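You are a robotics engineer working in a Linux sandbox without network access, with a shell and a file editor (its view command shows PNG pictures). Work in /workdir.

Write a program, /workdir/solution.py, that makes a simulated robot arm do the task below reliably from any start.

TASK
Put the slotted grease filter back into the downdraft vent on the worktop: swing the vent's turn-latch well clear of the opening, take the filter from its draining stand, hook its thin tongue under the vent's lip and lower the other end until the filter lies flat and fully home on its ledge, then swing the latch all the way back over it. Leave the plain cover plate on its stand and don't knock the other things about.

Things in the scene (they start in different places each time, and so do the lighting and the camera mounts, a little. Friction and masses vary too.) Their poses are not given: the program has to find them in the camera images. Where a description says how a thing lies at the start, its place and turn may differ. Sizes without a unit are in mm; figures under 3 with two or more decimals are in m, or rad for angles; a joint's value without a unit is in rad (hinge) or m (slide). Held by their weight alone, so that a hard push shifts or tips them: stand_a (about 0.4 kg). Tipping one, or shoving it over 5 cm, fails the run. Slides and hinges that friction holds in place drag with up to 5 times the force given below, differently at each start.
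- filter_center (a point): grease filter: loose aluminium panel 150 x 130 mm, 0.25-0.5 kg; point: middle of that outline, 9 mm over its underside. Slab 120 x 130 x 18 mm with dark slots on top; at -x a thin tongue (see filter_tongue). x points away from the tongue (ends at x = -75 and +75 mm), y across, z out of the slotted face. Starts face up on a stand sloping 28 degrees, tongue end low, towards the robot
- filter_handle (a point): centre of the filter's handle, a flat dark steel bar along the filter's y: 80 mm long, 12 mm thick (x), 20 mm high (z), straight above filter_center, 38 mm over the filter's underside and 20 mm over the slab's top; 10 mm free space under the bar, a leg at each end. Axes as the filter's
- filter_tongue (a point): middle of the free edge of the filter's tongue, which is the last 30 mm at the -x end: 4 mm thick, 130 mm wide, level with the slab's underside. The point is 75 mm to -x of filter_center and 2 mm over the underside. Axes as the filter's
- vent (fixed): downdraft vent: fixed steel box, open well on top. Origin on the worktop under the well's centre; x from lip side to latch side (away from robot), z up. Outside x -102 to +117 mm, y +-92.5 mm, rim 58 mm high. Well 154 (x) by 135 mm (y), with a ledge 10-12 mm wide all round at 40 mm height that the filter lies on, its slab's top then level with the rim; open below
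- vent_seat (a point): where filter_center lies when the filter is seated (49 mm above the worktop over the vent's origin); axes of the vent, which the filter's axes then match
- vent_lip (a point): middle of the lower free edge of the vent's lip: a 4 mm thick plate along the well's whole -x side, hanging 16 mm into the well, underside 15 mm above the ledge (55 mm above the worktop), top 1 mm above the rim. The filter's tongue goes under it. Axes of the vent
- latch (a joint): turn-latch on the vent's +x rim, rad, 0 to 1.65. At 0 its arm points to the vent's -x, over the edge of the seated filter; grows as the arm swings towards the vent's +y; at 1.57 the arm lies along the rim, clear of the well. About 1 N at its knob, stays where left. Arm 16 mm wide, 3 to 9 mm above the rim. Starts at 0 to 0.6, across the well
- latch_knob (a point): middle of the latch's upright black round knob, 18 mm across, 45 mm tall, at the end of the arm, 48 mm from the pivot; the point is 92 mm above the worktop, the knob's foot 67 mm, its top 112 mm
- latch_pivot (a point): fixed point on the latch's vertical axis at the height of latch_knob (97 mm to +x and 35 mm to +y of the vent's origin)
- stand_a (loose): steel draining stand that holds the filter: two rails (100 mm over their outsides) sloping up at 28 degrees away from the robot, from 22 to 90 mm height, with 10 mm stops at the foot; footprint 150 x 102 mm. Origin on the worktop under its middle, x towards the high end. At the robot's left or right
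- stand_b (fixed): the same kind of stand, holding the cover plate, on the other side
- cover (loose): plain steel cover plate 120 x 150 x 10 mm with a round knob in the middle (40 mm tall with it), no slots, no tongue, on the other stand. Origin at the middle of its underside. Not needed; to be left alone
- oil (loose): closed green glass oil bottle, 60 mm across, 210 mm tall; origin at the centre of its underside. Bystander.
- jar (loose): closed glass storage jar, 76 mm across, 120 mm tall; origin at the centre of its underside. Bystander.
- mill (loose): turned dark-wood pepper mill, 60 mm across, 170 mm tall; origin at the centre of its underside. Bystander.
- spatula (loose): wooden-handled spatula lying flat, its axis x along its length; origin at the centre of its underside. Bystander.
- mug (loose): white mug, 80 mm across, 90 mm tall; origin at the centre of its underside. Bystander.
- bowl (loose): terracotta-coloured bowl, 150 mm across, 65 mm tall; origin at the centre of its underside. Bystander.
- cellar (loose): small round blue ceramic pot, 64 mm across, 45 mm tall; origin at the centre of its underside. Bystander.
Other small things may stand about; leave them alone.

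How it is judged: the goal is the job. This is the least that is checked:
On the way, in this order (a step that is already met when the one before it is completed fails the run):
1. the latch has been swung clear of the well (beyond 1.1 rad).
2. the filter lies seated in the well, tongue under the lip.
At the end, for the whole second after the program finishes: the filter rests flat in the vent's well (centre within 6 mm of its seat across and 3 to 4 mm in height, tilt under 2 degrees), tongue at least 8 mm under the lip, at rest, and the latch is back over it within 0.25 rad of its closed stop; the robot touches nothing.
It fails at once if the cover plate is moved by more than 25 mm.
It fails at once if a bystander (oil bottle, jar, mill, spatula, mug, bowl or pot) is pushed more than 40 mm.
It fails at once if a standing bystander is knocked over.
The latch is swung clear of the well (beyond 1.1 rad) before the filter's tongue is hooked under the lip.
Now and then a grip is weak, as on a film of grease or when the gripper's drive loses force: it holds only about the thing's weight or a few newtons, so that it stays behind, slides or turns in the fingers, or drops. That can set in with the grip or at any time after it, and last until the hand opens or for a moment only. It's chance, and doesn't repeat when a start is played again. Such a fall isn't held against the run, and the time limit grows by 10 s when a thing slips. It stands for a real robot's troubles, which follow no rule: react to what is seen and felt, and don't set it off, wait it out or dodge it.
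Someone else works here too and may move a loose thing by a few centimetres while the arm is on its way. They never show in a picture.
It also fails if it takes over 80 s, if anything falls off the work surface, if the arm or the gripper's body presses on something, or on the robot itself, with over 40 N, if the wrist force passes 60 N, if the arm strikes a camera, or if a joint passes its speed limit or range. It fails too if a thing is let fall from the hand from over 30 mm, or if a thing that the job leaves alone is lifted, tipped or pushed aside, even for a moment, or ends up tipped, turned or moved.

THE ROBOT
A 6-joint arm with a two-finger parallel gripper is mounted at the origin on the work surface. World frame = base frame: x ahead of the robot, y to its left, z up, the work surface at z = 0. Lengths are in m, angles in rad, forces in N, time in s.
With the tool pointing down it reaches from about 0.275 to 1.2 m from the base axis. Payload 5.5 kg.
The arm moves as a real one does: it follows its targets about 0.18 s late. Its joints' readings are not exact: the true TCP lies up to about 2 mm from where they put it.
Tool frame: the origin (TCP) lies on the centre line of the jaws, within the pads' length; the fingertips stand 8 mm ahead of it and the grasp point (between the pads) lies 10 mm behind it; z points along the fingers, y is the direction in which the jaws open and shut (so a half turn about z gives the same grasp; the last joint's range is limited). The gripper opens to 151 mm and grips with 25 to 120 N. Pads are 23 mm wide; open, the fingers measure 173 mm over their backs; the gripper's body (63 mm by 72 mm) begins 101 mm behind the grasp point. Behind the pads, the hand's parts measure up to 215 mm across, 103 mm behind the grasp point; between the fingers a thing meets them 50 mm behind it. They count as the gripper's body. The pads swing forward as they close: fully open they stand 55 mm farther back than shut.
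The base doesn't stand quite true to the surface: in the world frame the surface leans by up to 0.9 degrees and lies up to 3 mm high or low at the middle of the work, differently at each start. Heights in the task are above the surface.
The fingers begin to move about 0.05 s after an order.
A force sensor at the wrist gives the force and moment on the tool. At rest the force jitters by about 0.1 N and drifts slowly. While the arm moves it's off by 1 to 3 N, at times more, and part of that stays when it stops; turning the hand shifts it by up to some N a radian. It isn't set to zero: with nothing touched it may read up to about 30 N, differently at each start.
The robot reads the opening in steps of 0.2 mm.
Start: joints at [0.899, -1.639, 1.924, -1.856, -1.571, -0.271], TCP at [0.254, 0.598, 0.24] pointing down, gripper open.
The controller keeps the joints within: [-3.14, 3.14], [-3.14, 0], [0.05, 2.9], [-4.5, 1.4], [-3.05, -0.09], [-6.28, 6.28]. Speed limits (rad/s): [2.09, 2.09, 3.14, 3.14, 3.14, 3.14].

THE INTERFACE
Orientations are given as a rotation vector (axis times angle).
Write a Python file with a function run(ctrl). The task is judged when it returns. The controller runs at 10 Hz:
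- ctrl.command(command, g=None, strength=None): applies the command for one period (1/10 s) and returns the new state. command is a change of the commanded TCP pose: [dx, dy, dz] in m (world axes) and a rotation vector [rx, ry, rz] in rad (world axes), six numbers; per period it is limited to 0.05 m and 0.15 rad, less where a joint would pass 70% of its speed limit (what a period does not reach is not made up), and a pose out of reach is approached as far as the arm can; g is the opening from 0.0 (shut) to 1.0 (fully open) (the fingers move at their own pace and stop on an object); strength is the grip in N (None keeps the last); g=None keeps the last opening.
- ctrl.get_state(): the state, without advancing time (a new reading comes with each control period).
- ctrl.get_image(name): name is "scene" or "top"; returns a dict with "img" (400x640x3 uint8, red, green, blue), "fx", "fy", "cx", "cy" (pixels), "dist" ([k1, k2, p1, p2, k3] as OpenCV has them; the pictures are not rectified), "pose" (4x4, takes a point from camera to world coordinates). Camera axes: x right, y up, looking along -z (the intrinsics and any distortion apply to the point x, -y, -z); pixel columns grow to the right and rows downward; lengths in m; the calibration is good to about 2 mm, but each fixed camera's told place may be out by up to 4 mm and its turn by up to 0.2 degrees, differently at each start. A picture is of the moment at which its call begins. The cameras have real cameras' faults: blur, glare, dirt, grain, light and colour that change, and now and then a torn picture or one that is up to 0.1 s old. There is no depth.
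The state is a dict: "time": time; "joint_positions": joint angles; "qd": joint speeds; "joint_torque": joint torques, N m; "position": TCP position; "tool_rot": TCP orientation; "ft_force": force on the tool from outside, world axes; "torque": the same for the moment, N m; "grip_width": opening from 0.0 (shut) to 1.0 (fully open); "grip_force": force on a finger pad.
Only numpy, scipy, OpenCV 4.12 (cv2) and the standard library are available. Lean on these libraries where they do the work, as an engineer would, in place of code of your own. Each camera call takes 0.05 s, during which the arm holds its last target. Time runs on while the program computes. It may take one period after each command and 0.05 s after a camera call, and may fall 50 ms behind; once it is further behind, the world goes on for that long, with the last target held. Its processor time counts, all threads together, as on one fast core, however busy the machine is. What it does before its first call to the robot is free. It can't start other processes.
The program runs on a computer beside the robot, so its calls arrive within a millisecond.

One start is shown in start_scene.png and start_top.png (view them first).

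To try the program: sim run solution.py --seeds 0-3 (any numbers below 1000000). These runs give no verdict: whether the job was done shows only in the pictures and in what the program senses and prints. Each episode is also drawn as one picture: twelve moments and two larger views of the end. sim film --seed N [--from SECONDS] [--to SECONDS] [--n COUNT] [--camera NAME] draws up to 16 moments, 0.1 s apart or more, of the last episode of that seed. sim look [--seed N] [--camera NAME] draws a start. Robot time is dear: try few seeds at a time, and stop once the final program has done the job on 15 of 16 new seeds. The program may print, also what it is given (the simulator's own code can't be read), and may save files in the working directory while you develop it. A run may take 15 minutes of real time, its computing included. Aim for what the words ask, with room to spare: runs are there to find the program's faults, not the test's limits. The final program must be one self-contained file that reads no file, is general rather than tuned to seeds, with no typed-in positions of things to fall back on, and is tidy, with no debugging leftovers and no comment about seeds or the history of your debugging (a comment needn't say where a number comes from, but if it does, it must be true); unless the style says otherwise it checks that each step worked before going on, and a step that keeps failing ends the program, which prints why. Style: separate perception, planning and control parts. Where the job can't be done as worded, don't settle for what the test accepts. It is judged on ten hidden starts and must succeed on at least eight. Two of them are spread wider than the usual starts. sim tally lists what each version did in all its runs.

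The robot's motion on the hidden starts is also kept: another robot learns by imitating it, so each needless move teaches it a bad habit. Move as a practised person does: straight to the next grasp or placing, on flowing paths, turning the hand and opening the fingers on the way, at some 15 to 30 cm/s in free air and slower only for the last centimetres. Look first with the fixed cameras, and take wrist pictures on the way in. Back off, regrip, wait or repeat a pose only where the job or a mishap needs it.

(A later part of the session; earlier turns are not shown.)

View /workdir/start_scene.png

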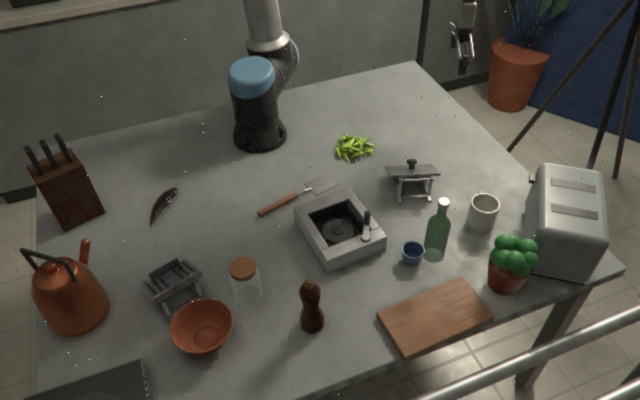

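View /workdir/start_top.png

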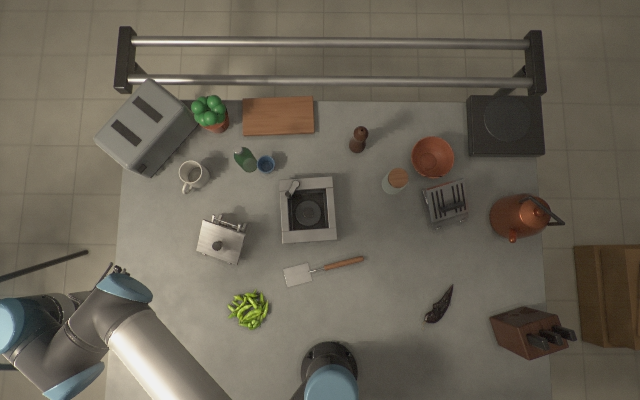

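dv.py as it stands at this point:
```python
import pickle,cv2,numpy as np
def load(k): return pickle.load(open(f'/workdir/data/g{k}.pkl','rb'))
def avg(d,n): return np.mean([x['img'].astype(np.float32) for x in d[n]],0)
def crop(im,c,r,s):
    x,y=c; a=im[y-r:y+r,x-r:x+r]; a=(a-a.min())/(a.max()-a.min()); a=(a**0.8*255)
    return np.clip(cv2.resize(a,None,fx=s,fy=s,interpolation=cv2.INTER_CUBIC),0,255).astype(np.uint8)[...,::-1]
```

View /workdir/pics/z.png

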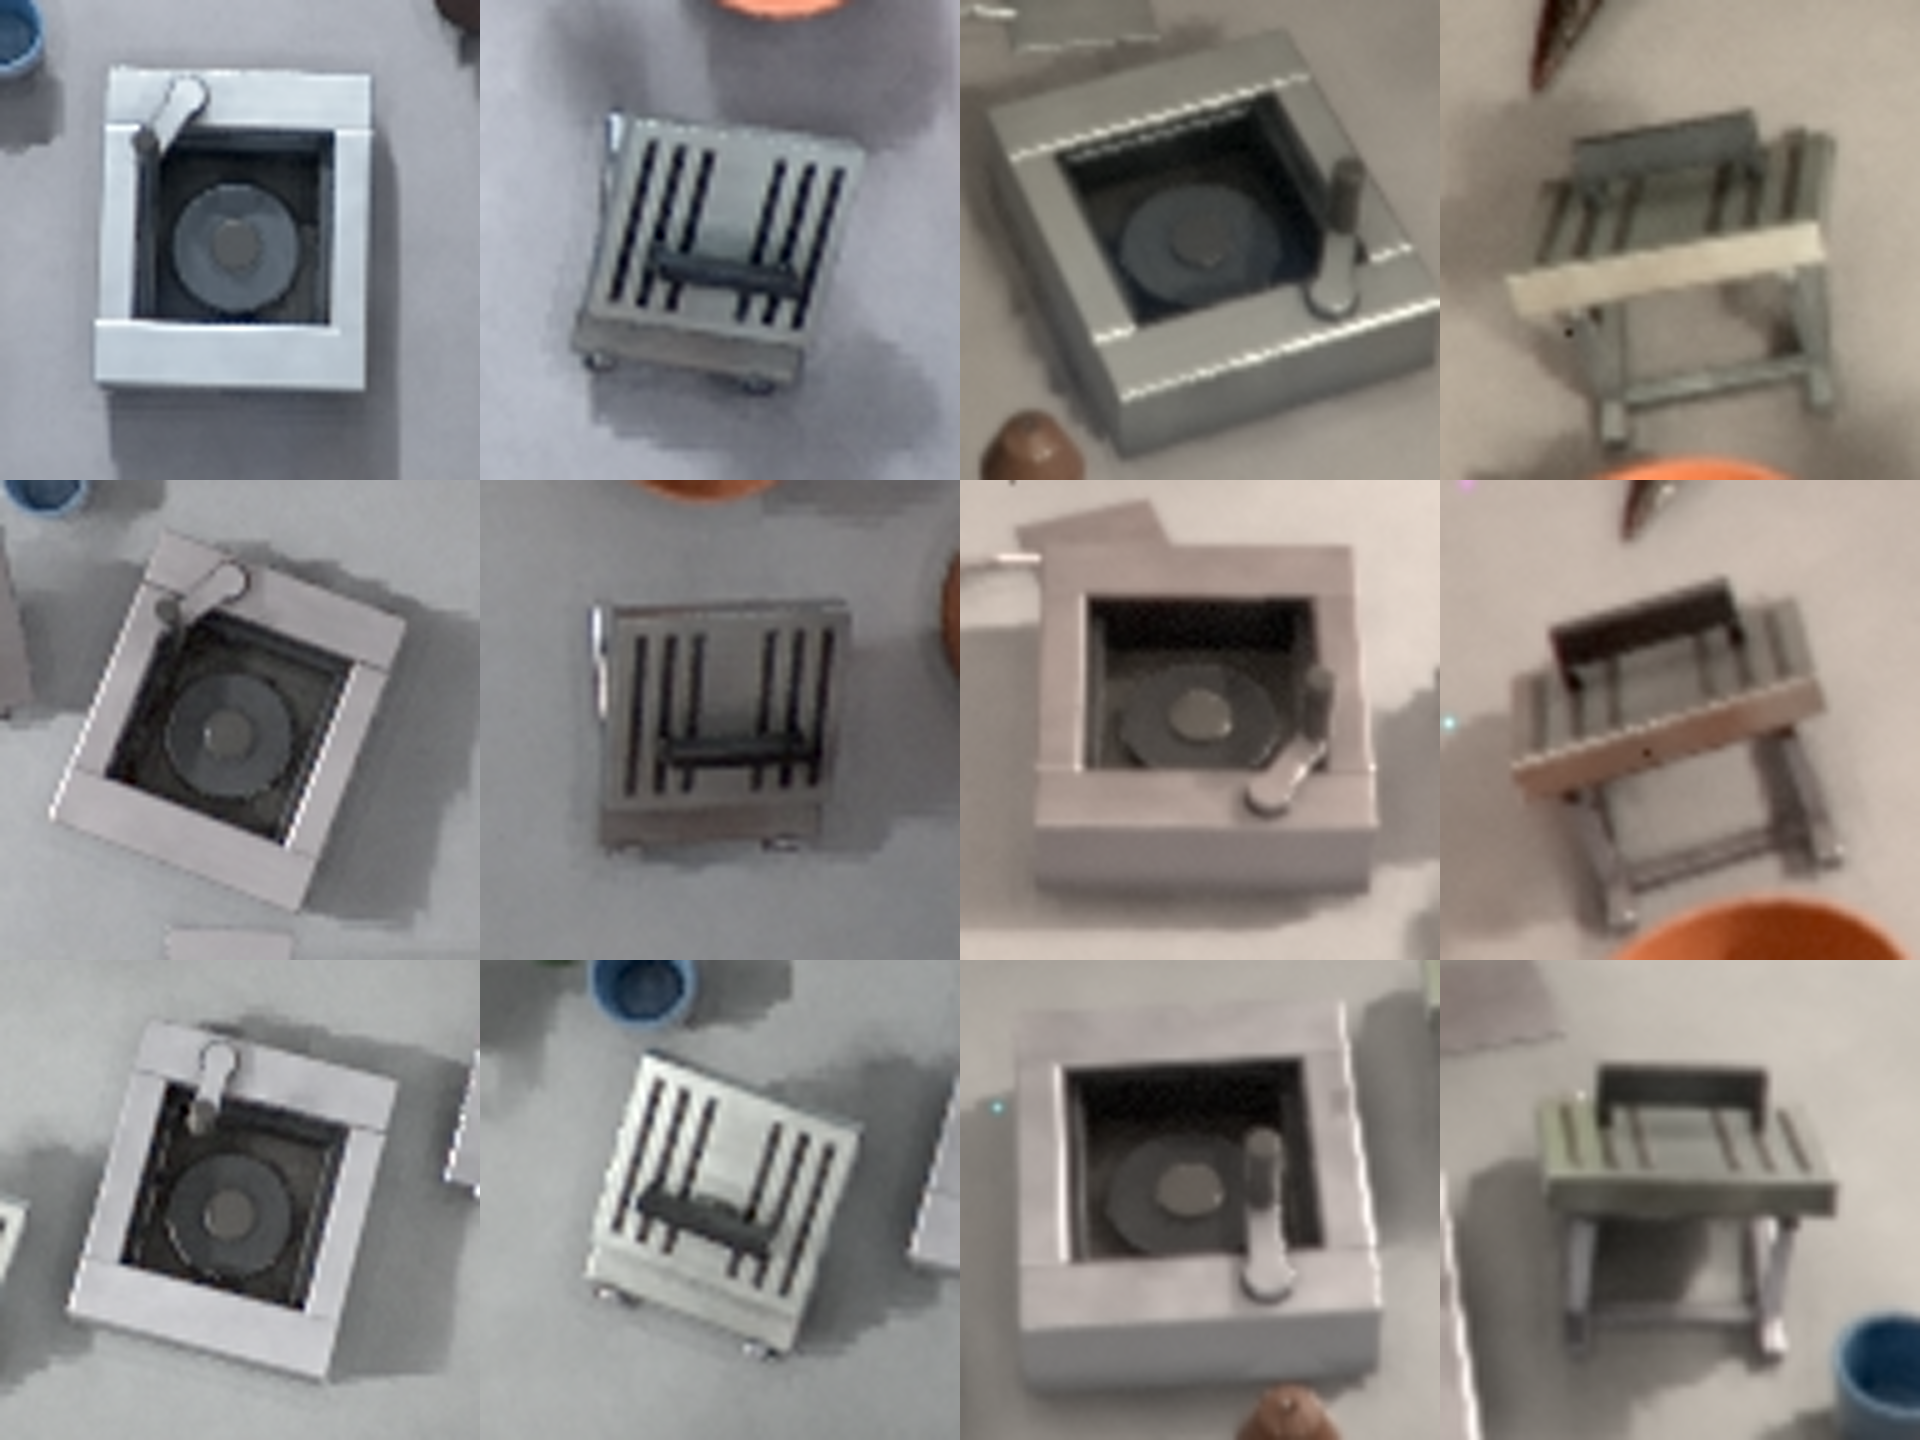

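```bash
cd /workdir; cat > perc.py <<'E'
import itertools
from dataclasses import dataclass

import cv2
import numpy as np
from scipy import ndimage
from scipy.spatial.transform import Rotation, Slerp

cv2.setNumThreads(1)
MM = 1e-3
UP = np.array([0.0, 0.0, 1.0])


# ============================================================== geometry

def pose(xyz=(0, 0, 0), rotvec=(0, 0, 0)):
    T = np.eye(4)
    T[:3, :3] = cv2.Rodrigues(np.array(rotvec, float))[0]
    T[:3, 3] = xyz
    return T


def shift(x=0.0, y=0.0, z=0.0):
    """Translation given in millimetres."""
    return pose(MM * np.array([x, y, z]))


def yawed(angle):
    return pose(rotvec=(0, 0, angle))


def raised(angle):
    """Turn about y that lifts the +x end."""
    return pose(rotvec=(0, -angle, 0))


def apply(T, points):
    return points @ T[:3, :3].T + T[:3, 3]


def inv(T):
    return np.linalg.inv(T)


def twist(T):
    """Position and rotation vector of a pose, as six numbers."""
    return np.r_[T[:3, 3], Rotation.from_matrix(T[:3, :3]).as_rotvec()]


def box(x0, x1, y0, y1, z0, z1):
    return MM * np.array(list(itertools.product((x0, x1), (y0, y1), (z0, z1))), float)


def cylinder(x, y, radius, z0, z1):
    a = np.linspace(0, 2 * np.pi, 16, endpoint=False)
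    return MM * np.array([(x + radius * np.cos(t), y + radius * np.sin(t), z)
                          for t in a for z in (z0, z1)])


# ============================================================== models of the things

DARK_LINE, DARK_LEFT, ANY_STEP = range(3)


class Model:
    """A rigid thing: convex parts with grey levels (bottom first), and edges to measure.

    An edge is (start, end, kind) in mm. DARK_LEFT has its dark side on the left, seen from above.
    """

    def __init__(self, parts, edges, blocks=()):
        self.parts = parts
        self.blocks = blocks
        pieces, kinds = [], []
        for a, b, kind in edges:
            a, b = MM * np.array(a), MM * np.array(b)
            knots = np.linspace(a, b, max(1, round(np.linalg.norm(b - a) / 0.022)) + 1)
            pieces += list(zip(knots[:-1], knots[1:]))
            kinds += [kind] * (len(knots) - 1)
        self.pieces = np.array(pieces)
        self.kinds = np.array(kinds)


def outline(x0, x1, y0, y1, z, kind, inset=5):
    """The four sides of a level rectangle, anticlockwise, without their corners."""
    return [((x0 + inset, y0, z), (x1 - inset, y0, z), kind), ((x1, y0 + inset, z), (x1, y1 - inset, z), kind),
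            ((x1 - inset, y1, z), (x0 + inset, y1, z), kind), ((x0, y1 - inset, z), (x0, y0 + inset, z), kind)]


STEEL, DARK = 1.0, 0.0
VENT = Model(
    parts=[(box(-102, 117, -92.5, 92.5, 0, 58), STEEL), (box(-61, 77, -67.5, 67.5, 58, 58), DARK)],
    edges=outline(-61, 77, -67.5, 67.5, 58, DARK_LEFT) + outline(-102, 117, -92.5, 92.5, 58, ANY_STEP))

# The filter's frame lies on its underside, below filter_center.
SLOT_Y = (-50, -34, -18, 18, 34, 50)
SLOT_X = (-35, 65)
SLAB, TONGUE, HANDLE = box(-45, 75, -65, 65, 0, 18), box(-75, -45, -65, 65, 0, 4), box(-6, 6, -40, 40, 28, 48)
FILTER = Model(
    parts=[(TONGUE, STEEL), (SLAB, STEEL)]
    + [(box(*SLOT_X, y - 2.5, y + 2.5, 18, 18), DARK) for y in SLOT_Y] + [(HANDLE, DARK)],
    edges=[((SLOT_X[0] + 4, y, 18), (SLOT_X[1] - 4, y, 18), DARK_LINE) for y in SLOT_Y]
    + outline(-45, 75, -65, 65, 18, ANY_STEP),
    blocks=[SLAB, HANDLE])
ON_STAND = shift(z=56) @ raised(np.radians(28))


# ============================================================== perception

class View:
    """A picture with its calibration, in OpenCV's camera axes."""

    def __init__(self, name, shots):
        shot = shots[0]
        self.name = name
        self.K = np.array([[shot["fx"], 0, shot["cx"]], [0, shot["fy"], shot["cy"]], [0, 0, 1]])
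        self.dist = np.array(shot["dist"], float)
        self.pose = np.array(shot["pose"]) @ np.diag([1.0, -1, -1, 1])
        self.eye = self.pose[:3, 3]
        self.colour = np.mean([s["img"] for s in shots], axis=0, dtype=np.float32)
        self.grey = cv2.cvtColor(self.colour, cv2.COLOR_RGB2GRAY)

    def project(self, points, camera=None):
        local = apply(inv(self.pose if camera is None else camera), points.reshape(-1, 3))
        pixels = cv2.projectPoints(local, np.zeros(3), np.zeros(3), self.K, self.dist)[0]
        return pixels.reshape(*points.shape[:-1], 2)

    def at_height(self, pixel, z):
        ray = cv2.undistortPoints(np.array([[pixel]], float), self.K, self.dist)[0, 0]
        ray = self.pose[:3, :3] @ np.r_[ray, 1]
        return self.eye + ray * (z - self.eye[2]) / ray[2]
E
cat > t1.py <<'E'
from dv import *; from perc import *
from scipy.optimize import minimize
# rough alignment by hand, then rectify on the slab's top
out=[]
for k,px,yaw in [(1,(435,234),-.17),(3,(450,226),-.03),(8,(272,206),-.27),(4,(200,219),0),(7,(435,190),.18),(10,(250,198),-.17)]:
    d=load(k); v=View('top',d['top'])
    p=v.at_height(px,0.07)
    def rect(q,X,Y):
        T=pose((q[0],q[1],0))@yawed(q[2])@ON_STAND
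        P=apply(T,np.stack([X,Y,0*X+18],-1).reshape(-1,3)*MM).reshape(*X.shape,3)
        uv=v.project(P).astype(np.float32)
        return cv2.remap(v.grey,uv[...,0],uv[...,1],cv2.INTER_CUBIC)
    X,Y=np.meshgrid(np.arange(-43,74,2.),np.arange(-62,63,2.),indexing='ij')
    t=-1.*((np.min(np.abs(Y[...,None]-np.array(SLOT_Y)),-1)<3)&(X>-35)&(X<65))
    t=ndimage.gaussian_filter(t,1)
    f=lambda q:-np.corrcoef(rect(q,X,Y).ravel(),t.ravel())[0,1]
    best=min((f(q),tuple(q)) for q in [np.array([p[0]+a,p[1]+b,yaw+c]) for a in (-.01,0,.01) for b in np.arange(-.012,.013,.004) for c in (-.06,0,.06)])
    r=minimize(lambda q:f(np.array(best[1])+q*[.01,.01,.1]),np.zeros(3),method='Powell');q=np.array(best[1])+r.x*[.01,.01,.1];print(k,q,r.fun)
    X,Y=np.meshgrid(np.arange(100,-100,-1/3),np.arange(100,-100,-1/3),indexing='ij')
    a=rect(q,X,Y)
    pr=a[(X[:,0]>25)&(X[:,0]<55)].mean(0); i=[j for j in range(130,470) if pr[j]==pr[j-15:j+15].min()]; print(Y[0,i].round(1))
    a=((a-a.min())/(a.max()-a.min())*255).astype(np.uint8); a=cv2.cvtColor(a,8)
    for x in (-75,-45,-35,65,75): a[int((100-x)*3),::4]=(0,0,255)
    for y in (-65,65): a[::4,int((100-y)*3)]=(0,0,255)
    out.append(a)
cv2.imwrite('pics/z.png',np.vstack([np.hstack(out[:3]),np.hstack(out[3:])]))
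E
python3 t1.py
```

View /workdir/pics/z.png

```text
1 [ 0.45081191 -0.36095434 -0.14641379] -0.6590818692099919
[ 52.   36.   20.    8.7 -19.7 -35.7 -51.7]
3 [ 0.44817053 -0.41368538  0.03023112] -0.6108077949974526
[ 52.   36.   20.    9.3   2.7 -19.7 -35.7 -51.3]
8 [ 0.52986836  0.20637165 -0.33062621] -0.562985578620923
[ 51.3  35.3  19.3  -6.7 -20.7 -36.7 -52.7]
4 [ 0.51932083  0.44217806 -0.04038093] -0.6257038418865384
[ 51.3  35.3  19.3   5.3 -20.7 -36.7 -52.3]
7 [ 0.60640207 -0.33784492  0.26530309] -0.6657866269387855
[ 51.7  35.7  20.   -9.  -19.7 -35.7 -51.7]
10 [ 0.57470163  0.30295526 -0.34469598] -0.5733374963137726
[ 51.3  35.3  19.7   8.3  -7.  -20.7 -36.7 -52.7]
```

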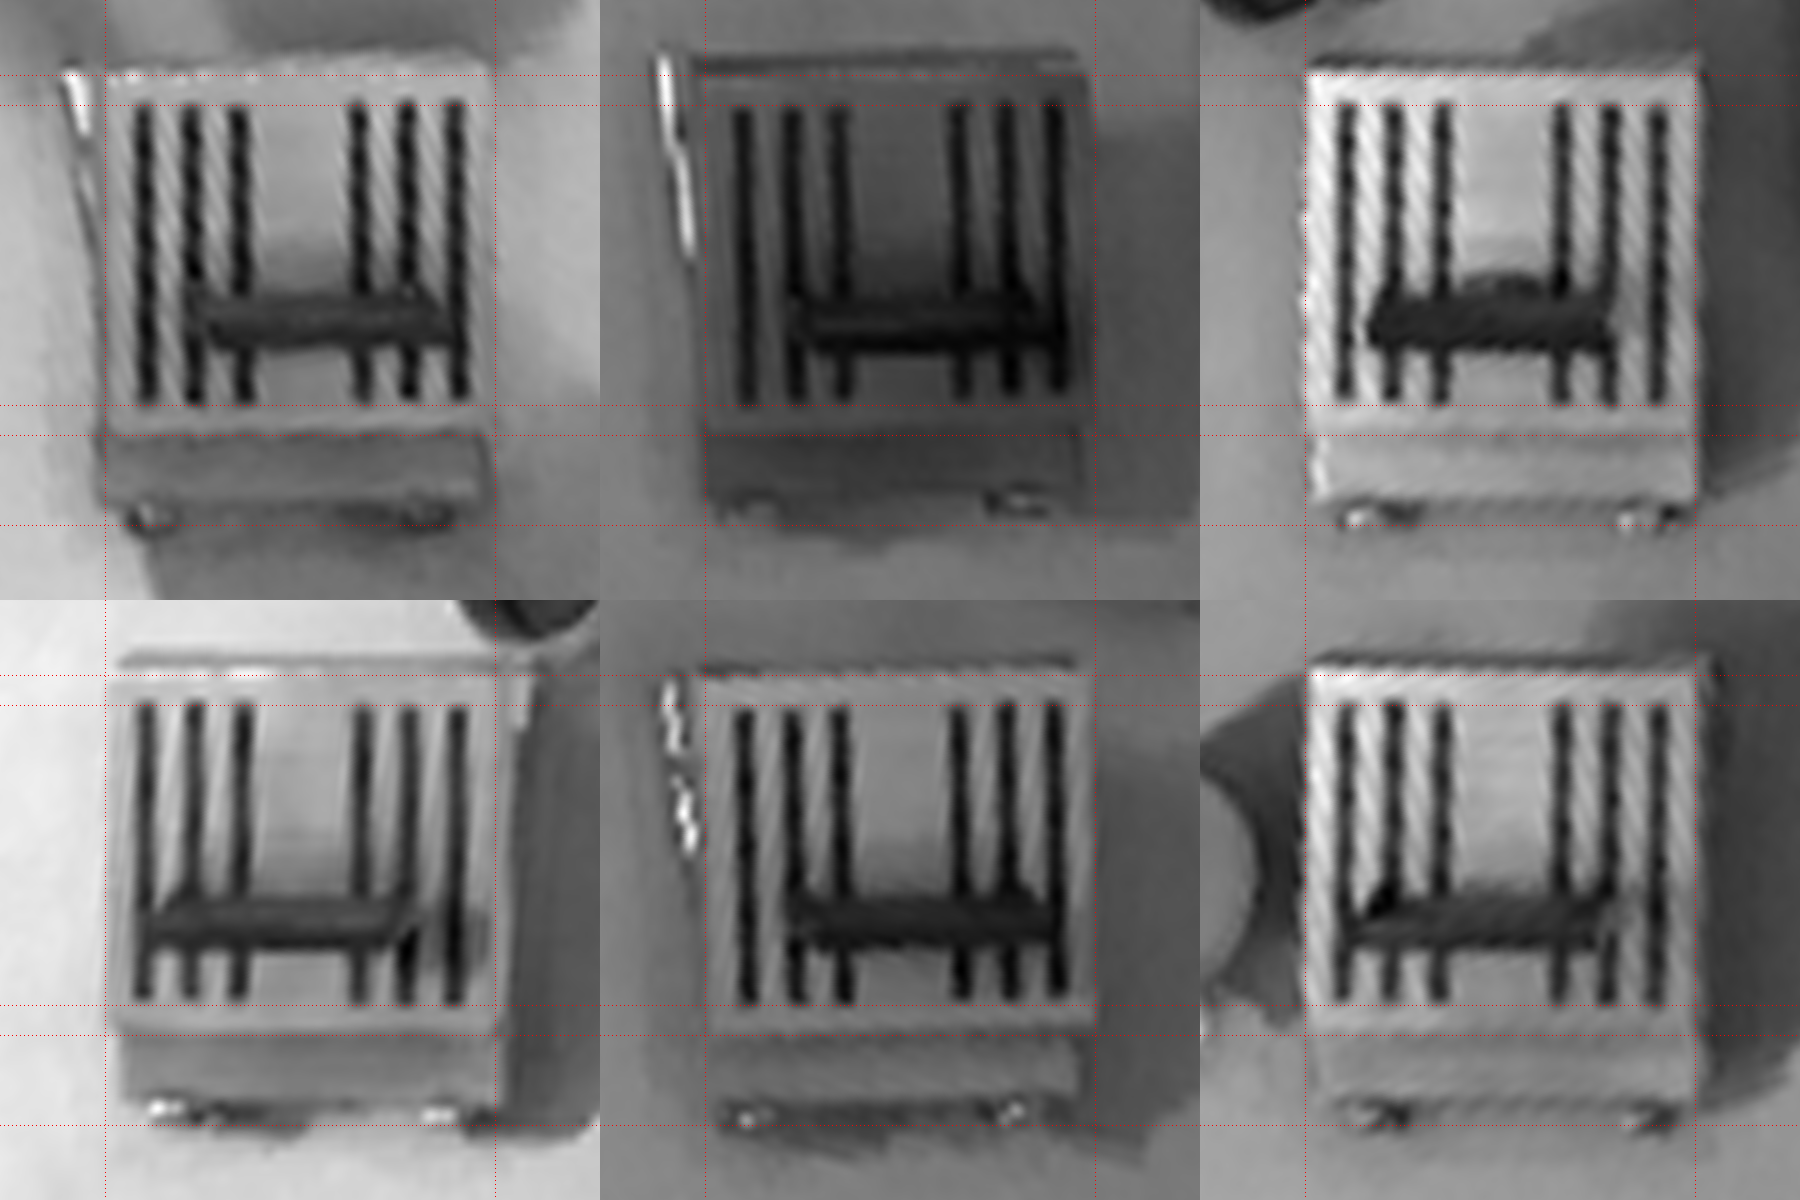

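```bash
cd /workdir; cat > perc.py <<'E'
import itertools

import cv2
import numpy as np
from scipy import ndimage
from scipy.interpolate import BSpline
from scipy.spatial.transform import Rotation, Slerp

cv2.setNumThreads(1)
MM = 1e-3
DEG = np.pi / 180
UP = np.array([0.0, 0.0, 1.0])


# ====================================================================== geometry

def pose(xyz=(0, 0, 0), rotvec=(0, 0, 0)):
    T = np.eye(4)
    T[:3, :3] = cv2.Rodrigues(np.array(rotvec, float))[0]
    T[:3, 3] = xyz
    return T


def shift(x=0.0, y=0.0, z=0.0):
    """Translation given in millimetres."""
    return pose(MM * np.array([x, y, z]))


def yawed(angle):
    return pose(rotvec=(0, 0, angle))


def raised(angle):
    """Turn about y that lifts the +x end."""
    return pose(rotvec=(0, -angle, 0))


def moved(T, offset):
    return pose(offset) @ T


def turned(T, rotvec):
    """T turned in place by a rotation vector in world axes."""
    return pose(T[:3, 3], rotvec) @ pose(-T[:3, 3]) @ T


def apply(T, points):
    return points @ T[:3, :3].T + T[:3, 3]


def inv(T):
    return np.linalg.inv(T)


def twist(T):
    """Position and rotation vector of a pose, as six numbers."""
    return np.r_[T[:3, 3], Rotation.from_matrix(T[:3, :3]).as_rotvec()]


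def jacobian(f, x, columns, step=1e-5):
    f0 = f(x)
    J = np.zeros((len(f0), len(x)))
    for i in columns:
        J[:, i] = (f(x + step * (np.arange(len(x)) == i)) - f0) / step
    return f0, J


def box(x0, x1, y0, y1, z0, z1):
    return MM * np.array(list(itertools.product((x0, x1), (y0, y1), (z0, z1))), float)


def cylinder(x, y, radius, z0, z1):
    turns = np.linspace(0, 2 * np.pi, 12, endpoint=False)
    return MM * np.array([(x + radius * np.cos(t), y + radius * np.sin(t), z) for t in turns for z in (z0, z1)])


# ====================================================================== models (sizes in mm)

DARK_LINE, DARK_LEFT, ANY_STEP = range(3)
STEEL, DARK = 1.0, 0.0


class Model:
    """How a rigid thing looks.

    parts:  convex point sets with a grey level, the lowest first.
    edges:  (start, end, kind, facing); DARK_LEFT is darker on its left seen from above;
            an edge counts only for a camera on the side that `facing` points to.
    blocks: boxes that can hide edges.
    detail: size in pixels of the pattern by which the thing is recognised.
    """

    def __init__(self, parts, edges, blocks, detail):
        self.parts, self.blocks, self.detail = parts, blocks, detail
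        pieces = []
        for a, b, kind, facing in edges:
            knots = MM * np.linspace(a, b, max(1, round(np.linalg.norm(np.subtract(b, a)) / 22)) + 1)
            pieces += [((p, q), kind, facing) for p, q in zip(knots, knots[1:])]
        self.pieces, self.kinds, self.facing = map(np.array, zip(*pieces))


def outline(x0, x1, y0, y1, z, kind, side=0):
    """A level rectangle's edges, anticlockwise. side: +1 seen from outside only, -1 from inside only."""
    corners = np.array([(x0, y0, z), (x1, y0, z), (x1, y1, z), (x0, y1, z)], float)
    edges = []
    for a, b in zip(corners, np.roll(corners, -1, axis=0)):
        along = (b - a) / np.linalg.norm(b - a)
        if np.linalg.norm(b - a) > 20:
            edges.append((a + 5 * along, b - 5 * along, kind, side * np.cross(along, UP) if side else UP))
    return edges


VENT_BOX = box(-102, 117, -92.5, 92.5, 0, 58)
VENT = Model(
    parts=[(VENT_BOX, STEEL), (box(-61, 77, -67.5, 67.5, 58, 58), DARK)],
    edges=outline(-61, 77, -67.5, 67.5, 58, DARK_LEFT) + outline(-102, 117, -92.5, 92.5, 58, ANY_STEP),
    blocks=[], detail=8.0)

# The filter's frame lies on its underside, below filter_center.
SLOTS = (-52, -36, -20, 20, 36, 52)
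SLAB, TONGUE, HANDLE = box(-45, 75, -65, 65, 0, 18), box(-75, -45, -65, 65, 0, 4), box(-6, 6, -40, 40, 28, 48)
FILTER = Model(
    parts=[(TONGUE, STEEL), (SLAB, STEEL)] + [(box(-35, 65, y - 2.5, y + 2.5, 18, 18), DARK) for y in SLOTS]
    + [(HANDLE, DARK)],
    edges=[((-32, y, 18), (62, y, 18), DARK_LINE, UP) for y in SLOTS]
    + [((x, y - d, 18), (x, y + d, 18), DARK_LEFT, UP) for y in SLOTS for x, d in ((65, 2), (-35, -2))]
    + outline(-45, 75, -65, 65, 18, ANY_STEP) + outline(-45, 75, -65, 65, 0, ANY_STEP, +1)[1:2]
    + outline(-6, 6, -40, 40, 48, DARK_LEFT, -1) + outline(-6, 6, -40, 40, 28, DARK_LEFT, +1),
    blocks=[SLAB, HANDLE], detail=2.0)
SLOPE = 28 * DEG
ON_STAND = shift(z=56) @ raised(SLOPE)

LATCH_ARM = np.vstack([cylinder(0, 0, 8, 61, 67), cylinder(-48, 0, 8, 61, 67)])
LATCH_KNOB = cylinder(-48, 0, 9, 67, 112)


def latch_frame(vent, angle):
    """On the latch's axis at worktop level; the arm points along -x and opens towards +y."""
    return vent @ shift(97, 35) @ yawed(-angle)


def robot_spheres(state):
    """Centres and radii of spheres that cover the arm and the hand."""
    q = state["joint_positions"]
    out, left = np.array([np.cos(q[0]), np.sin(q[0]), 0]), np.array([-np.sin(q[0]), np.cos(q[0]), 0])
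    shoulder = 0.181 * UP
    elbow = shoulder + 0.613 * (np.cos(q[1]) * out - np.sin(q[1]) * UP)
    wrist = elbow + 0.572 * (np.cos(q[1] + q[2]) * out - np.sin(q[1] + q[2]) * UP)
    hand = pose(state["position"], state["tool_rot"])
    gap = 75.5 * state["grip_width"]

    def at(y, z):
        return apply(hand, MM * np.array([0, y, z]))

    rods = [(0 * UP, shoulder, 95), (shoulder + 0.176 * left, elbow + 0.176 * left, 80),
            (elbow + 0.04 * left, wrist + 0.04 * left, 65), (wrist, wrist + 0.174 * left, 62),
            (wrist + 0.174 * left, at(0, -391), 62), (at(0, -440), at(0, -270), 58), (at(0, -270), at(0, -130), 46)]
    for side in (-1, 1):
        rods += [(at(side * 25, -125), at(side * (gap + 25), -70), 24),
                 (at(side * (gap + 18), -60), at(side * (gap + 6), -3), 14)]
    spheres = [np.r_[p, MM * r] for a, b, r in rods
               for p in np.linspace(a, b, 2 + int(np.linalg.norm(b - a) / (0.8 * MM * r)))]
    return np.array(spheres)


# ====================================================================== perception

class View:
    """A picture (the mean of some shots) with its calibration, in OpenCV's camera axes."""

    def __init__(self, name, shots, state):
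        shot = shots[0]
        self.name = name
        self.K = np.array([[shot["fx"], 0, shot["cx"]], [0, shot["fy"], shot["cy"]], [0, 0, 1]])
        self.dist = np.array(shot["dist"], float)
        self.told = np.array(shot["pose"]) @ np.diag([1.0, -1, -1, 1])
        self.pose = self.told
        self.hand = pose(state["position"], state["tool_rot"])
        self.colour = np.mean([s["img"] for s in shots], axis=0, dtype=np.float32)
        self.grey = np.log(cv2.cvtColor(self.colour, cv2.COLOR_RGB2GRAY) + 25)
        self.free = np.ones(self.grey.shape, np.uint8)
        spheres = robot_spheres(state)
        local = apply(inv(self.pose), spheres[:, :3])
        ahead = (local[:, 2] > 0.1) & (np.linalg.norm(local[:, :2], axis=1) < 1.3 * local[:, 2])
        for pixel, radius, depth in zip(self.project(spheres[ahead, :3]), spheres[ahead, 3], local[ahead, 2]):
            cv2.circle(self.free, np.rint(pixel).astype(int), round(self.K[0, 0] * radius / depth), 0, -1)

    def project(self, points, camera=None):
        local = apply(inv(self.pose if camera is None else camera), points.reshape(-1, 3))
        pixels = cv2.projectPoints(local, np.zeros(3), np.zeros(3), self.K, self.dist)[0]
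        return pixels.reshape(*points.shape[:-1], 2)

    def window(self, points, margin):
        """Corner and size of the pixel rectangle round some points."""
        pixels = self.project(points)
        corner = np.floor(pixels.min(axis=0) - margin).astype(int)
        return corner, np.ceil(pixels.max(axis=0) + margin).astype(int) - corner

    def cut(self, image, corner, size):
        return cv2.getRectSubPix(image, size.tolist(), (corner + (size - 1) / 2).tolist())

    def sample(self, image, pixels):
        return ndimage.map_coordinates(image, [pixels[..., 1], pixels[..., 0]], order=1, mode="nearest")

    def draw(self, parts, corner, size, background):
        """Paint convex parts, given in world coordinates, into a window of the picture."""
        fine = 3
        canvas = np.full(size[::-1] * fine, background, np.float32)
        pixels = (self.project(np.vstack([p for p, _ in parts])) - corner + 0.5) * fine - 0.5
        ends = np.cumsum([len(p) for p, _ in parts])
        for points, (_, level) in zip(np.split(np.rint(16 * pixels).astype(np.int32), ends), parts):
            cv2.fillConvexPoly(canvas, cv2.convexHull(points), level, shift=4)
        return cv2.GaussianBlur(cv2.resize(canvas, size.tolist(), interpolation=cv2.INTER_AREA), (3, 3), 0.6)


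def placed(parts, T):
    return [(apply(T, points), level) for points, level in parts]


def high_pass(image, size):
    return image - cv2.GaussianBlur(image, (0, 0), size)


def search(views, model, guesses, reach):
    """Slide each guessed pose up to `reach` over the worktop. Returns (likeness, pose), best first."""
    step = 2 * MM
    cells = 2 * round(reach / step) + 1
    square = np.float32([(0, 0), (cells - 1, 0), (cells - 1, cells - 1), (0, cells - 1)])
    offsets = np.c_[(square - cells // 2) * step, np.zeros(4)]
    images = [high_pass(v.grey, model.detail) * v.free for v in views]
    found = []
    for T in guesses:
        parts = placed(model.parts, T)
        middle = parts[-1][0].mean(axis=0)
        likeness = np.zeros((cells, cells), np.float32)
        for view, image in zip(views, images):
            corner, size = view.window(np.vstack([p for p, _ in parts]), 0)
            template = high_pass(view.draw(parts, corner, size, STEEL), model.detail)
            slides = view.project(middle + offsets) - view.project(middle)
            low, high = np.floor(slides.min(axis=0)).astype(int), np.ceil(slides.max(axis=0)).astype(int)
            match = cv2.matchTemplate(view.cut(image, corner + low, size + high - low), template,
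                                      cv2.TM_CCOEFF_NORMED)
            warp = cv2.getPerspectiveTransform(np.float32(slides - low), square)
            likeness += np.maximum(cv2.warpPerspective(match, warp, (cells, cells)), 0) ** 2
        _, best, _, cell = cv2.minMaxLoc(likeness)
        found.append((np.sqrt(best), moved(T, np.r_[(np.array(cell) - cells // 2) * step, 0])))
    return sorted(found, key=lambda hit: -hit[0])


def hidden(points, eye, block):
    """Whether a box stands between each point and the eye."""
    rays = eye - points
    t0, t1 = (block.min(axis=0) - points) / rays, (block.max(axis=0) - points) / rays
    return np.minimum(t0, t1).max(axis=-1).clip(min=1e-3) < np.maximum(t0, t1).min(axis=-1)


def measure_edges(view, model, T, reach):
    """Look up to `reach` pixels across each visible piece of edge for its true place.

    Returns model points, pixels, pixel normals and spreads of the pieces found, and how many were sought.
    """
    eye = apply(inv(T), view.pose[:3, 3])
    middles = model.pieces.mean(axis=1)
    ends = view.project(apply(T, model.pieces))
    visible = np.einsum("ij,ij->i", model.facing, eye - middles) > 0
    visible &= view.sample(view.free, ends).all(axis=1) & (view.sample(view.free, ends.mean(axis=1)) > 0)
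    for block in model.blocks:
        visible &= ~hidden(np.concatenate([model.pieces, middles[:, None]], axis=1), eye, block).any(axis=1)
    middles, ends, kinds = middles[visible], ends[visible], model.kinds[visible]
    along = ends[:, 1] - ends[:, 0]
    lengths = np.linalg.norm(along, axis=1)
    left = np.c_[along[:, 1], -along[:, 0]] / lengths[:, None]

    step, pad = 0.25, 10
    across = step * np.arange(-round(reach / step) - pad, round(reach / step) + pad + 1)
    lines = np.linspace(ends[:, 0], ends[:, 1], 7, axis=1)
    profiles = view.sample(view.grey, lines[:, :, None] + left[:, None, None] * across[:, None]).mean(axis=1)
    slope = ndimage.gaussian_filter1d(profiles, 0.6 / step, order=1) / step
    bend = ndimage.gaussian_filter1d(profiles, 0.9 / step, order=2, truncate=6) / step ** 2
    response = np.choose(kinds[:, None], [bend, -slope, np.abs(slope)])[:, pad:-pad]
    peaks = response.argmax(axis=1)
    rows = np.flatnonzero((peaks > 0) & (peaks < response.shape[1] - 1) & (response.max(axis=1) > 0.015))
    a, b, c = (response[rows, peaks[rows] + k] for k in (-1, 0, 1))
    distance = across[pad + peaks[rows]] + step * (a - c) / (2 * (a - 2 * b + c) - 1e-9)
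    pixels = view.project(apply(T, model.pieces.mean(axis=1)))[visible][rows] + left[rows] * distance[:, None]
    spread = np.choose(kinds[rows], [0.3, 0.5, 0.8]) * np.where(lengths[rows] < 3, 1.4, 1)
    return middles[rows], pixels, left[rows], spread, len(middles)


class World:
    """Kalman estimate of the cameras' errors, the worktop's lean, and the poses of vent and filter.

    Estimating them together makes the errors common to vent and filter cancel between the two.
    The filter's pose is kept relative to the worktop, or to the hand while it is held.
    """

    CAMERA = {"top": slice(0, 6), "scene": slice(6, 12)}
    TOP, VENT, FILTER = slice(12, 15), slice(15, 18), slice(18, 24)
    MIDDLE = shift(x=550)

    def __init__(self):
        camera = [2.3 * MM] * 3 + [0.1 * DEG] * 3
        self.x = np.zeros(24)
        self.P = np.diag(np.square(2 * camera + [2 * MM, 0.45 * DEG, 0.45 * DEG] + [0.05, 0.05, 0.3] + [1] * 6))
        self.vent_origin = self.filter_origin = np.eye(4)
        self.held = False

    def camera(self, view, x):
        error = x[self.CAMERA[view.name]]
        return moved(turned(view.told, error[3:]), error[:3])

    def worktop(self, x=None):
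        z, rx, ry = (self.x if x is None else x)[self.TOP]
        return self.MIDDLE @ pose((0, 0, z), (rx, ry, 0)) @ inv(self.MIDDLE)

    def vent(self, x=None):
        vx, vy, yaw = (self.x if x is None else x)[self.VENT]
        return self.worktop(x) @ self.vent_origin @ pose((vx, vy, 0), (0, 0, yaw))

    def filter(self, hand=None, x=None):
        error = (self.x if x is None else x)[self.FILTER]
        return (hand if self.held else self.worktop(x)) @ self.filter_origin @ pose(error[:3], error[3:])

    def calibrate(self, views):
        for view in views:
            view.pose = self.camera(view, self.x)

    def put_filter(self, T, height_spread, tilt_spread):
        """Start afresh from a guess of where the filter rests."""
        self.held, self.filter_origin = False, inv(self.worktop()) @ T
        axes = np.kron(np.eye(2), self.filter_origin[:3, :3].T)
        spread = np.square([0.01, 0.01, height_spread, tilt_spread, tilt_spread, 0.1])
        self.x[self.FILTER] = self.P[self.FILTER] = self.P[:, self.FILTER] = 0
        self.P[self.FILTER, self.FILTER] = axes @ np.diag(spread) @ axes.T

    def take_filter(self, hand, grip):
        """The pads have closed on the handle: they centre and square it, the rest is as it was seen."""
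        def in_hand(x):
            new = x.copy()
            new[self.FILTER] = twist(inv(hand @ grip) @ self.filter(x=x)) * [0, 1, 1, 1, 0, 0]
            return new

        self.x, F = jacobian(in_hand, self.x, range(24))
        self.P = F @ self.P @ F.T
        self.held, self.filter_origin = True, grip
        self.loosen([0.7 * MM, 1 * MM, 1 * MM, 0.5 * DEG, 0.2 * DEG, 0.2 * DEG])

    def loosen(self, spread):
        self.P[self.FILTER, self.FILTER] += np.diag(np.square(spread))

    def fit(self, views, model, reaches):
        """Fit a model to the edges in the views. Returns the share of its edges that agree."""
        def locate(view, x):
            return self.vent(x) if model is VENT else self.filter(view.hand, x)

        prior, information = self.x.copy(), inv(self.P + 1e-12 * np.eye(24))
        shared = np.r_[self.TOP, self.VENT if model is VENT else self.FILTER]
        for reach in reaches:
            self.calibrate(views)
            errors, rows, sought = [np.zeros(0)], [np.zeros((0, 24))], 0
            for view in views:
                points, pixels, normals, spread, count = measure_edges(view, model, locate(view, self.x), reach)
                sought += count

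                def misfit(x):
                    seen = view.project(apply(locate(view, x), points), self.camera(view, x))
                    return np.einsum("ij,ij->i", seen - pixels, normals) / spread

                if len(points):
                    error, J = jacobian(misfit, self.x, np.r_[self.CAMERA[view.name], shared])
                    errors.append(error)
                    rows.append(J)
            error, J = np.concatenate(errors), np.vstack(rows)
            weights = np.ones(len(error))
            for _ in range(8):
                H = information + J.T @ (weights[:, None] * J)
                step = np.linalg.solve(H, information @ (prior - self.x) - J.T @ (weights * error))
                weights = 1 / (1 + (error + J @ step) ** 2)
            self.x = self.x + step
        self.P = inv(H)
        self.calibrate(views)
        return np.sum(weights > 0.3) / max(sought, 15)


def read_latch(views, vent, angles, filter_pose=None):
    """The latch angle whose drawing explains the pictures best."""
    fixed = placed(VENT.parts, vent) + ([] if filter_pose is None else placed(FILTER.parts[1:], filter_pose))
    frames = [latch_frame(vent, angle) for angle in angles]
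    cost = np.zeros(len(angles))
    for view in views:
        corner, size = view.window(np.vstack([apply(T, np.vstack([LATCH_ARM, LATCH_KNOB])) for T in frames]), 3)
        arms = [view.draw(placed([(LATCH_ARM, 1), (LATCH_KNOB, 0)], T), corner, size, 0) for T in frames]
        knobs = [view.draw(placed([(LATCH_KNOB, 1)], T), corner, size, 0) for T in frames]
        used = cv2.dilate(np.sum(arms + knobs, axis=0), np.ones((3, 3))) > 0.3
        used &= view.cut(view.free, corner, size) > 0
        if used.sum() < 100:
            continue
        grey = view.cut(view.grey, corner, size)[used]
        body = view.draw([(p, 1) for p, _ in fixed], corner, size, 0)[used]
        steel = view.draw(fixed, corner, size, 0)[used]
        errors = []
        for arm, knob in zip(arms, knobs):
            rest = 1 - arm[used] - knob[used]
            layers = np.c_[rest * (1 - body), rest * (body - steel) + knob[used] / 2, rest * steel + arm[used], knob[used]]
            errors.append(np.mean((layers @ np.linalg.lstsq(layers, grey, rcond=None)[0] - grey) ** 2))
        cost += used.sum() * np.log(errors)
    return angles[np.argmin(cost)]


def find_vent(world, views):
    guesses = [pose((0.6, y, 0)) @ yawed(yaw) for y in (-0.2, 0.2) for yaw in np.arange(-42, 43, 7) * DEG]
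    likeness, world.vent_origin = search(views[:1], VENT, guesses, 0.28)[0]
    return likeness, world.fit(views, VENT, (5, 3, 1.5))


def find_filter(world, views):
    guesses = [world.worktop() @ pose((0.55, y, 0)) @ yawed(yaw) @ ON_STAND
               for y in (-0.35, 0.35) for yaw in np.arange(-48, 49, 6) * DEG]
    hits = search(views[:1], FILTER, guesses, 0.3)
    guesses = [turned(hits[0][1], yaw * UP) for yaw in np.arange(-6, 7, 3) * DEG]
    likeness, T = search(views, FILTER, guesses, 0.016)[0]
    world.put_filter(T, HS, 0.3 * DEG)
    return hits[0][0],max([h for h,t in hits if np.linalg.norm(t[:3,3]-T[:3,3])>.05]), likeness, world.fit(views, FILTER, (2.5, 1.5, 1.5))
HS=0.01
E
cat >> dv.py <<'E'
def overlay(P,view,model,T,r=48,s=5,extra=()):
    c=np.rint(view.project(P.apply(T,np.array([0,0,.04])))).astype(int)
    im=np.pad(view.colour*(0.6+0.4*view.free[...,None]),((60,60),(60,60),(0,0)),mode='edge')
    a=np.ascontiguousarray(crop(im,c+60,r,s))
    f=lambda p:tuple(np.rint((p-c+r+.5)*s-.5).astype(int).tolist())
    pts,px,n,sp,cnt=P.measure_edges(view,model,T,1.5)
    for e in view.project(P.apply(T,model.pieces)): cv2.line(a,f(e[0]),f(e[1]),(0,255,0),1)
    for p in px: cv2.circle(a,f(p),2,(0,0,255),-1)
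    for e in extra:
        h=cv2.convexHull(np.array([f(p) for p in view.project(e)])); cv2.polylines(a,[h],True,(255,255,0),1)
    return a
def tile(out,n):
    out=list(out)+[0*out[0]]*(-len(out)%n)
    return np.vstack([np.hstack(out[i:i+n]) for i in range(0,len(out),n)])
E
cat > t2.py <<'E'
from dv import *; import perc as P; from perc import *; import time
np.set_printoptions(precision=1,suppress=True,linewidth=200)
out=[]
for k in range(12):
    d=load(k); t0=time.process_time(); views=[View(n,d[n][:2],d['state']) for n in ('top','scene')]
    w=World(); a=find_vent(w,views); t1=time.process_time()
    la=read_latch(views,w.vent(),np.arange(-.05,1.7,.05)); t2=time.process_time()
    b=find_filter(w,views); t3=time.process_time()
    F=inv(w.worktop())@w.filter()
    print(k,'%.2f '*7%(*a,la,*b),'t %.2f %.2f %.2f'%(t1-t0,t2-t1,t3-t2),twist(w.vent())[[0,1,2,5]]*[1e3,1e3,1e3,57.3],F[:3,3]*1e3,w.x[12:15]*[1e3,57,57],w.x[:3]*1e3,w.x[6:9]*1e3)
    L=latch_frame(w.vent(),la)
    out+=[overlay(P,v,VENT,w.vent(),54,3,[apply(L,LATCH_ARM),apply(L,LATCH_KNOB)]) for v in views]+[overlay(P,v,FILTER,w.filter(),27,6) for v in views]
cv2.imwrite('pics/z.png',tile(out[:24],4));cv2.imwrite('pics/z2.png',tile(out[24:],4))
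E
python3 t2.py
```

View /workdir/pics/z2.png

```text
0 0.79 0.84 0.10 0.47 0.28 0.77 0.81  t 0.06 0.02 0.07 [549.7 -96.5  -1.6 -18.7] [616.1 251.4  60.2] [-1.   0.4  0.2] [-0.8  0.3  1.6] [ 0.7 -0.2 -0.3]
1 0.78 0.95 0.50 0.67 0.24 0.99 0.81  t 0.06 0.02 0.07 [569.4  97.5  -2.7  -0.8] [ 454.  -364.8   56.3] [-2.2 -0.2  0.4] [ 1.2 -0.9  2.3] [-1.3  1.   0.6]
2 0.75 0.96 0.35 0.66 0.28 0.83 0.94  t 0.06 0.02 0.07 [500.  -88.1  -2.2  -6.2] [592.9 295.8  61.6] [-1.8  0.3 -0. ] [-1.9  0.3  1.9] [ 1.7 -0.2  0.4]
3 0.78 0.85 0.55 0.73 0.26 0.79 0.81  t 0.06 0.02 0.07 [506.4 106.7  -3.  -19.5] [ 449.5 -414.    52.5] [-2.4 -0.2 -0.3] [-0.7  0.9  0.9] [ 0.7 -0.8  2.2]
4 0.72 0.94 0.55 0.71 0.28 0.72 0.78  t 0.06 0.02 0.07 [593.5  12.5  -1.3   7.9] [517.1 442.8  59. ] [-0.9 -0.2  0.4] [-1.5  0.2  1.7] [ 1.3 -0.2 -0.5]
5 0.77 0.95 0.20 0.75 0.30 0.95 0.90  t 0.06 0.02 0.07 [618.8  51.5  -1.4   2.2] [ 564.4 -295.9   53.1] [-1.6  0.  -0.2] [ 0.  -0.5  2.4] [-0.1  0.5 -0.2]
6 0.81 0.95 0.50 0.63 0.27 1.03 0.91  t 0.06 0.02 0.07 [536.1 137.5  -1.    1.6] [ 578.4 -240.3   54.8] [-0.7 -0.2  0.3] [-0.9 -0.4  2. ] [ 0.8  0.4 -1.2]
7 0.75 0.97 0.10 0.74 0.28 0.96 0.86  t 0.06 0.02 0.08 [605.3  40.2  -0.8 -11.2] [ 607.2 -337.1   56.7] [-1.1  0.3 -0.2] [-0.9  0.9  2. ] [ 0.9 -1.  -0.5]
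8 0.79 0.91 0.00 0.61 0.28 0.85 0.89  t 0.06 0.02 0.08 [580.4 -15.1  -2.2 -13.5] [532.  206.4  57.3] [-2.2 -0.   0.1] [ 0.6  0.4 -0.4] [-0.5 -0.4  3.2]
9 0.74 0.94 0.45 0.70 0.26 0.95 0.84  t 0.06 0.02 0.07 [609.2   1.4  -1.8  -8.9] [ 472.  -234.7   58.5] [-1.4 -0.3  0.4] [-1.8 -0.1  1.1] [1.7 0.  0.8]
10 0.78 0.97 0.50 0.61 0.29 0.87 0.84  t 0.06 0.02 0.07 [507.8 -79.7  -2.5 -10.9] [576.2 303.9  58.7] [-2.3  0.3  0.3] [0.1 0.5 2.2] [-0.4 -0.4  0.9]
11 0.76 0.96 0.15 0.57 0.29 0.82 0.84  t 0.06 0.02 0.07 [559.8 -52.1  -2.4  19.3] [442.3 214.2  57.8] [-2.7 -0.3  0.1] [ 0.2 -1.1  2.1] [-0.2  1.2  1.4]
```

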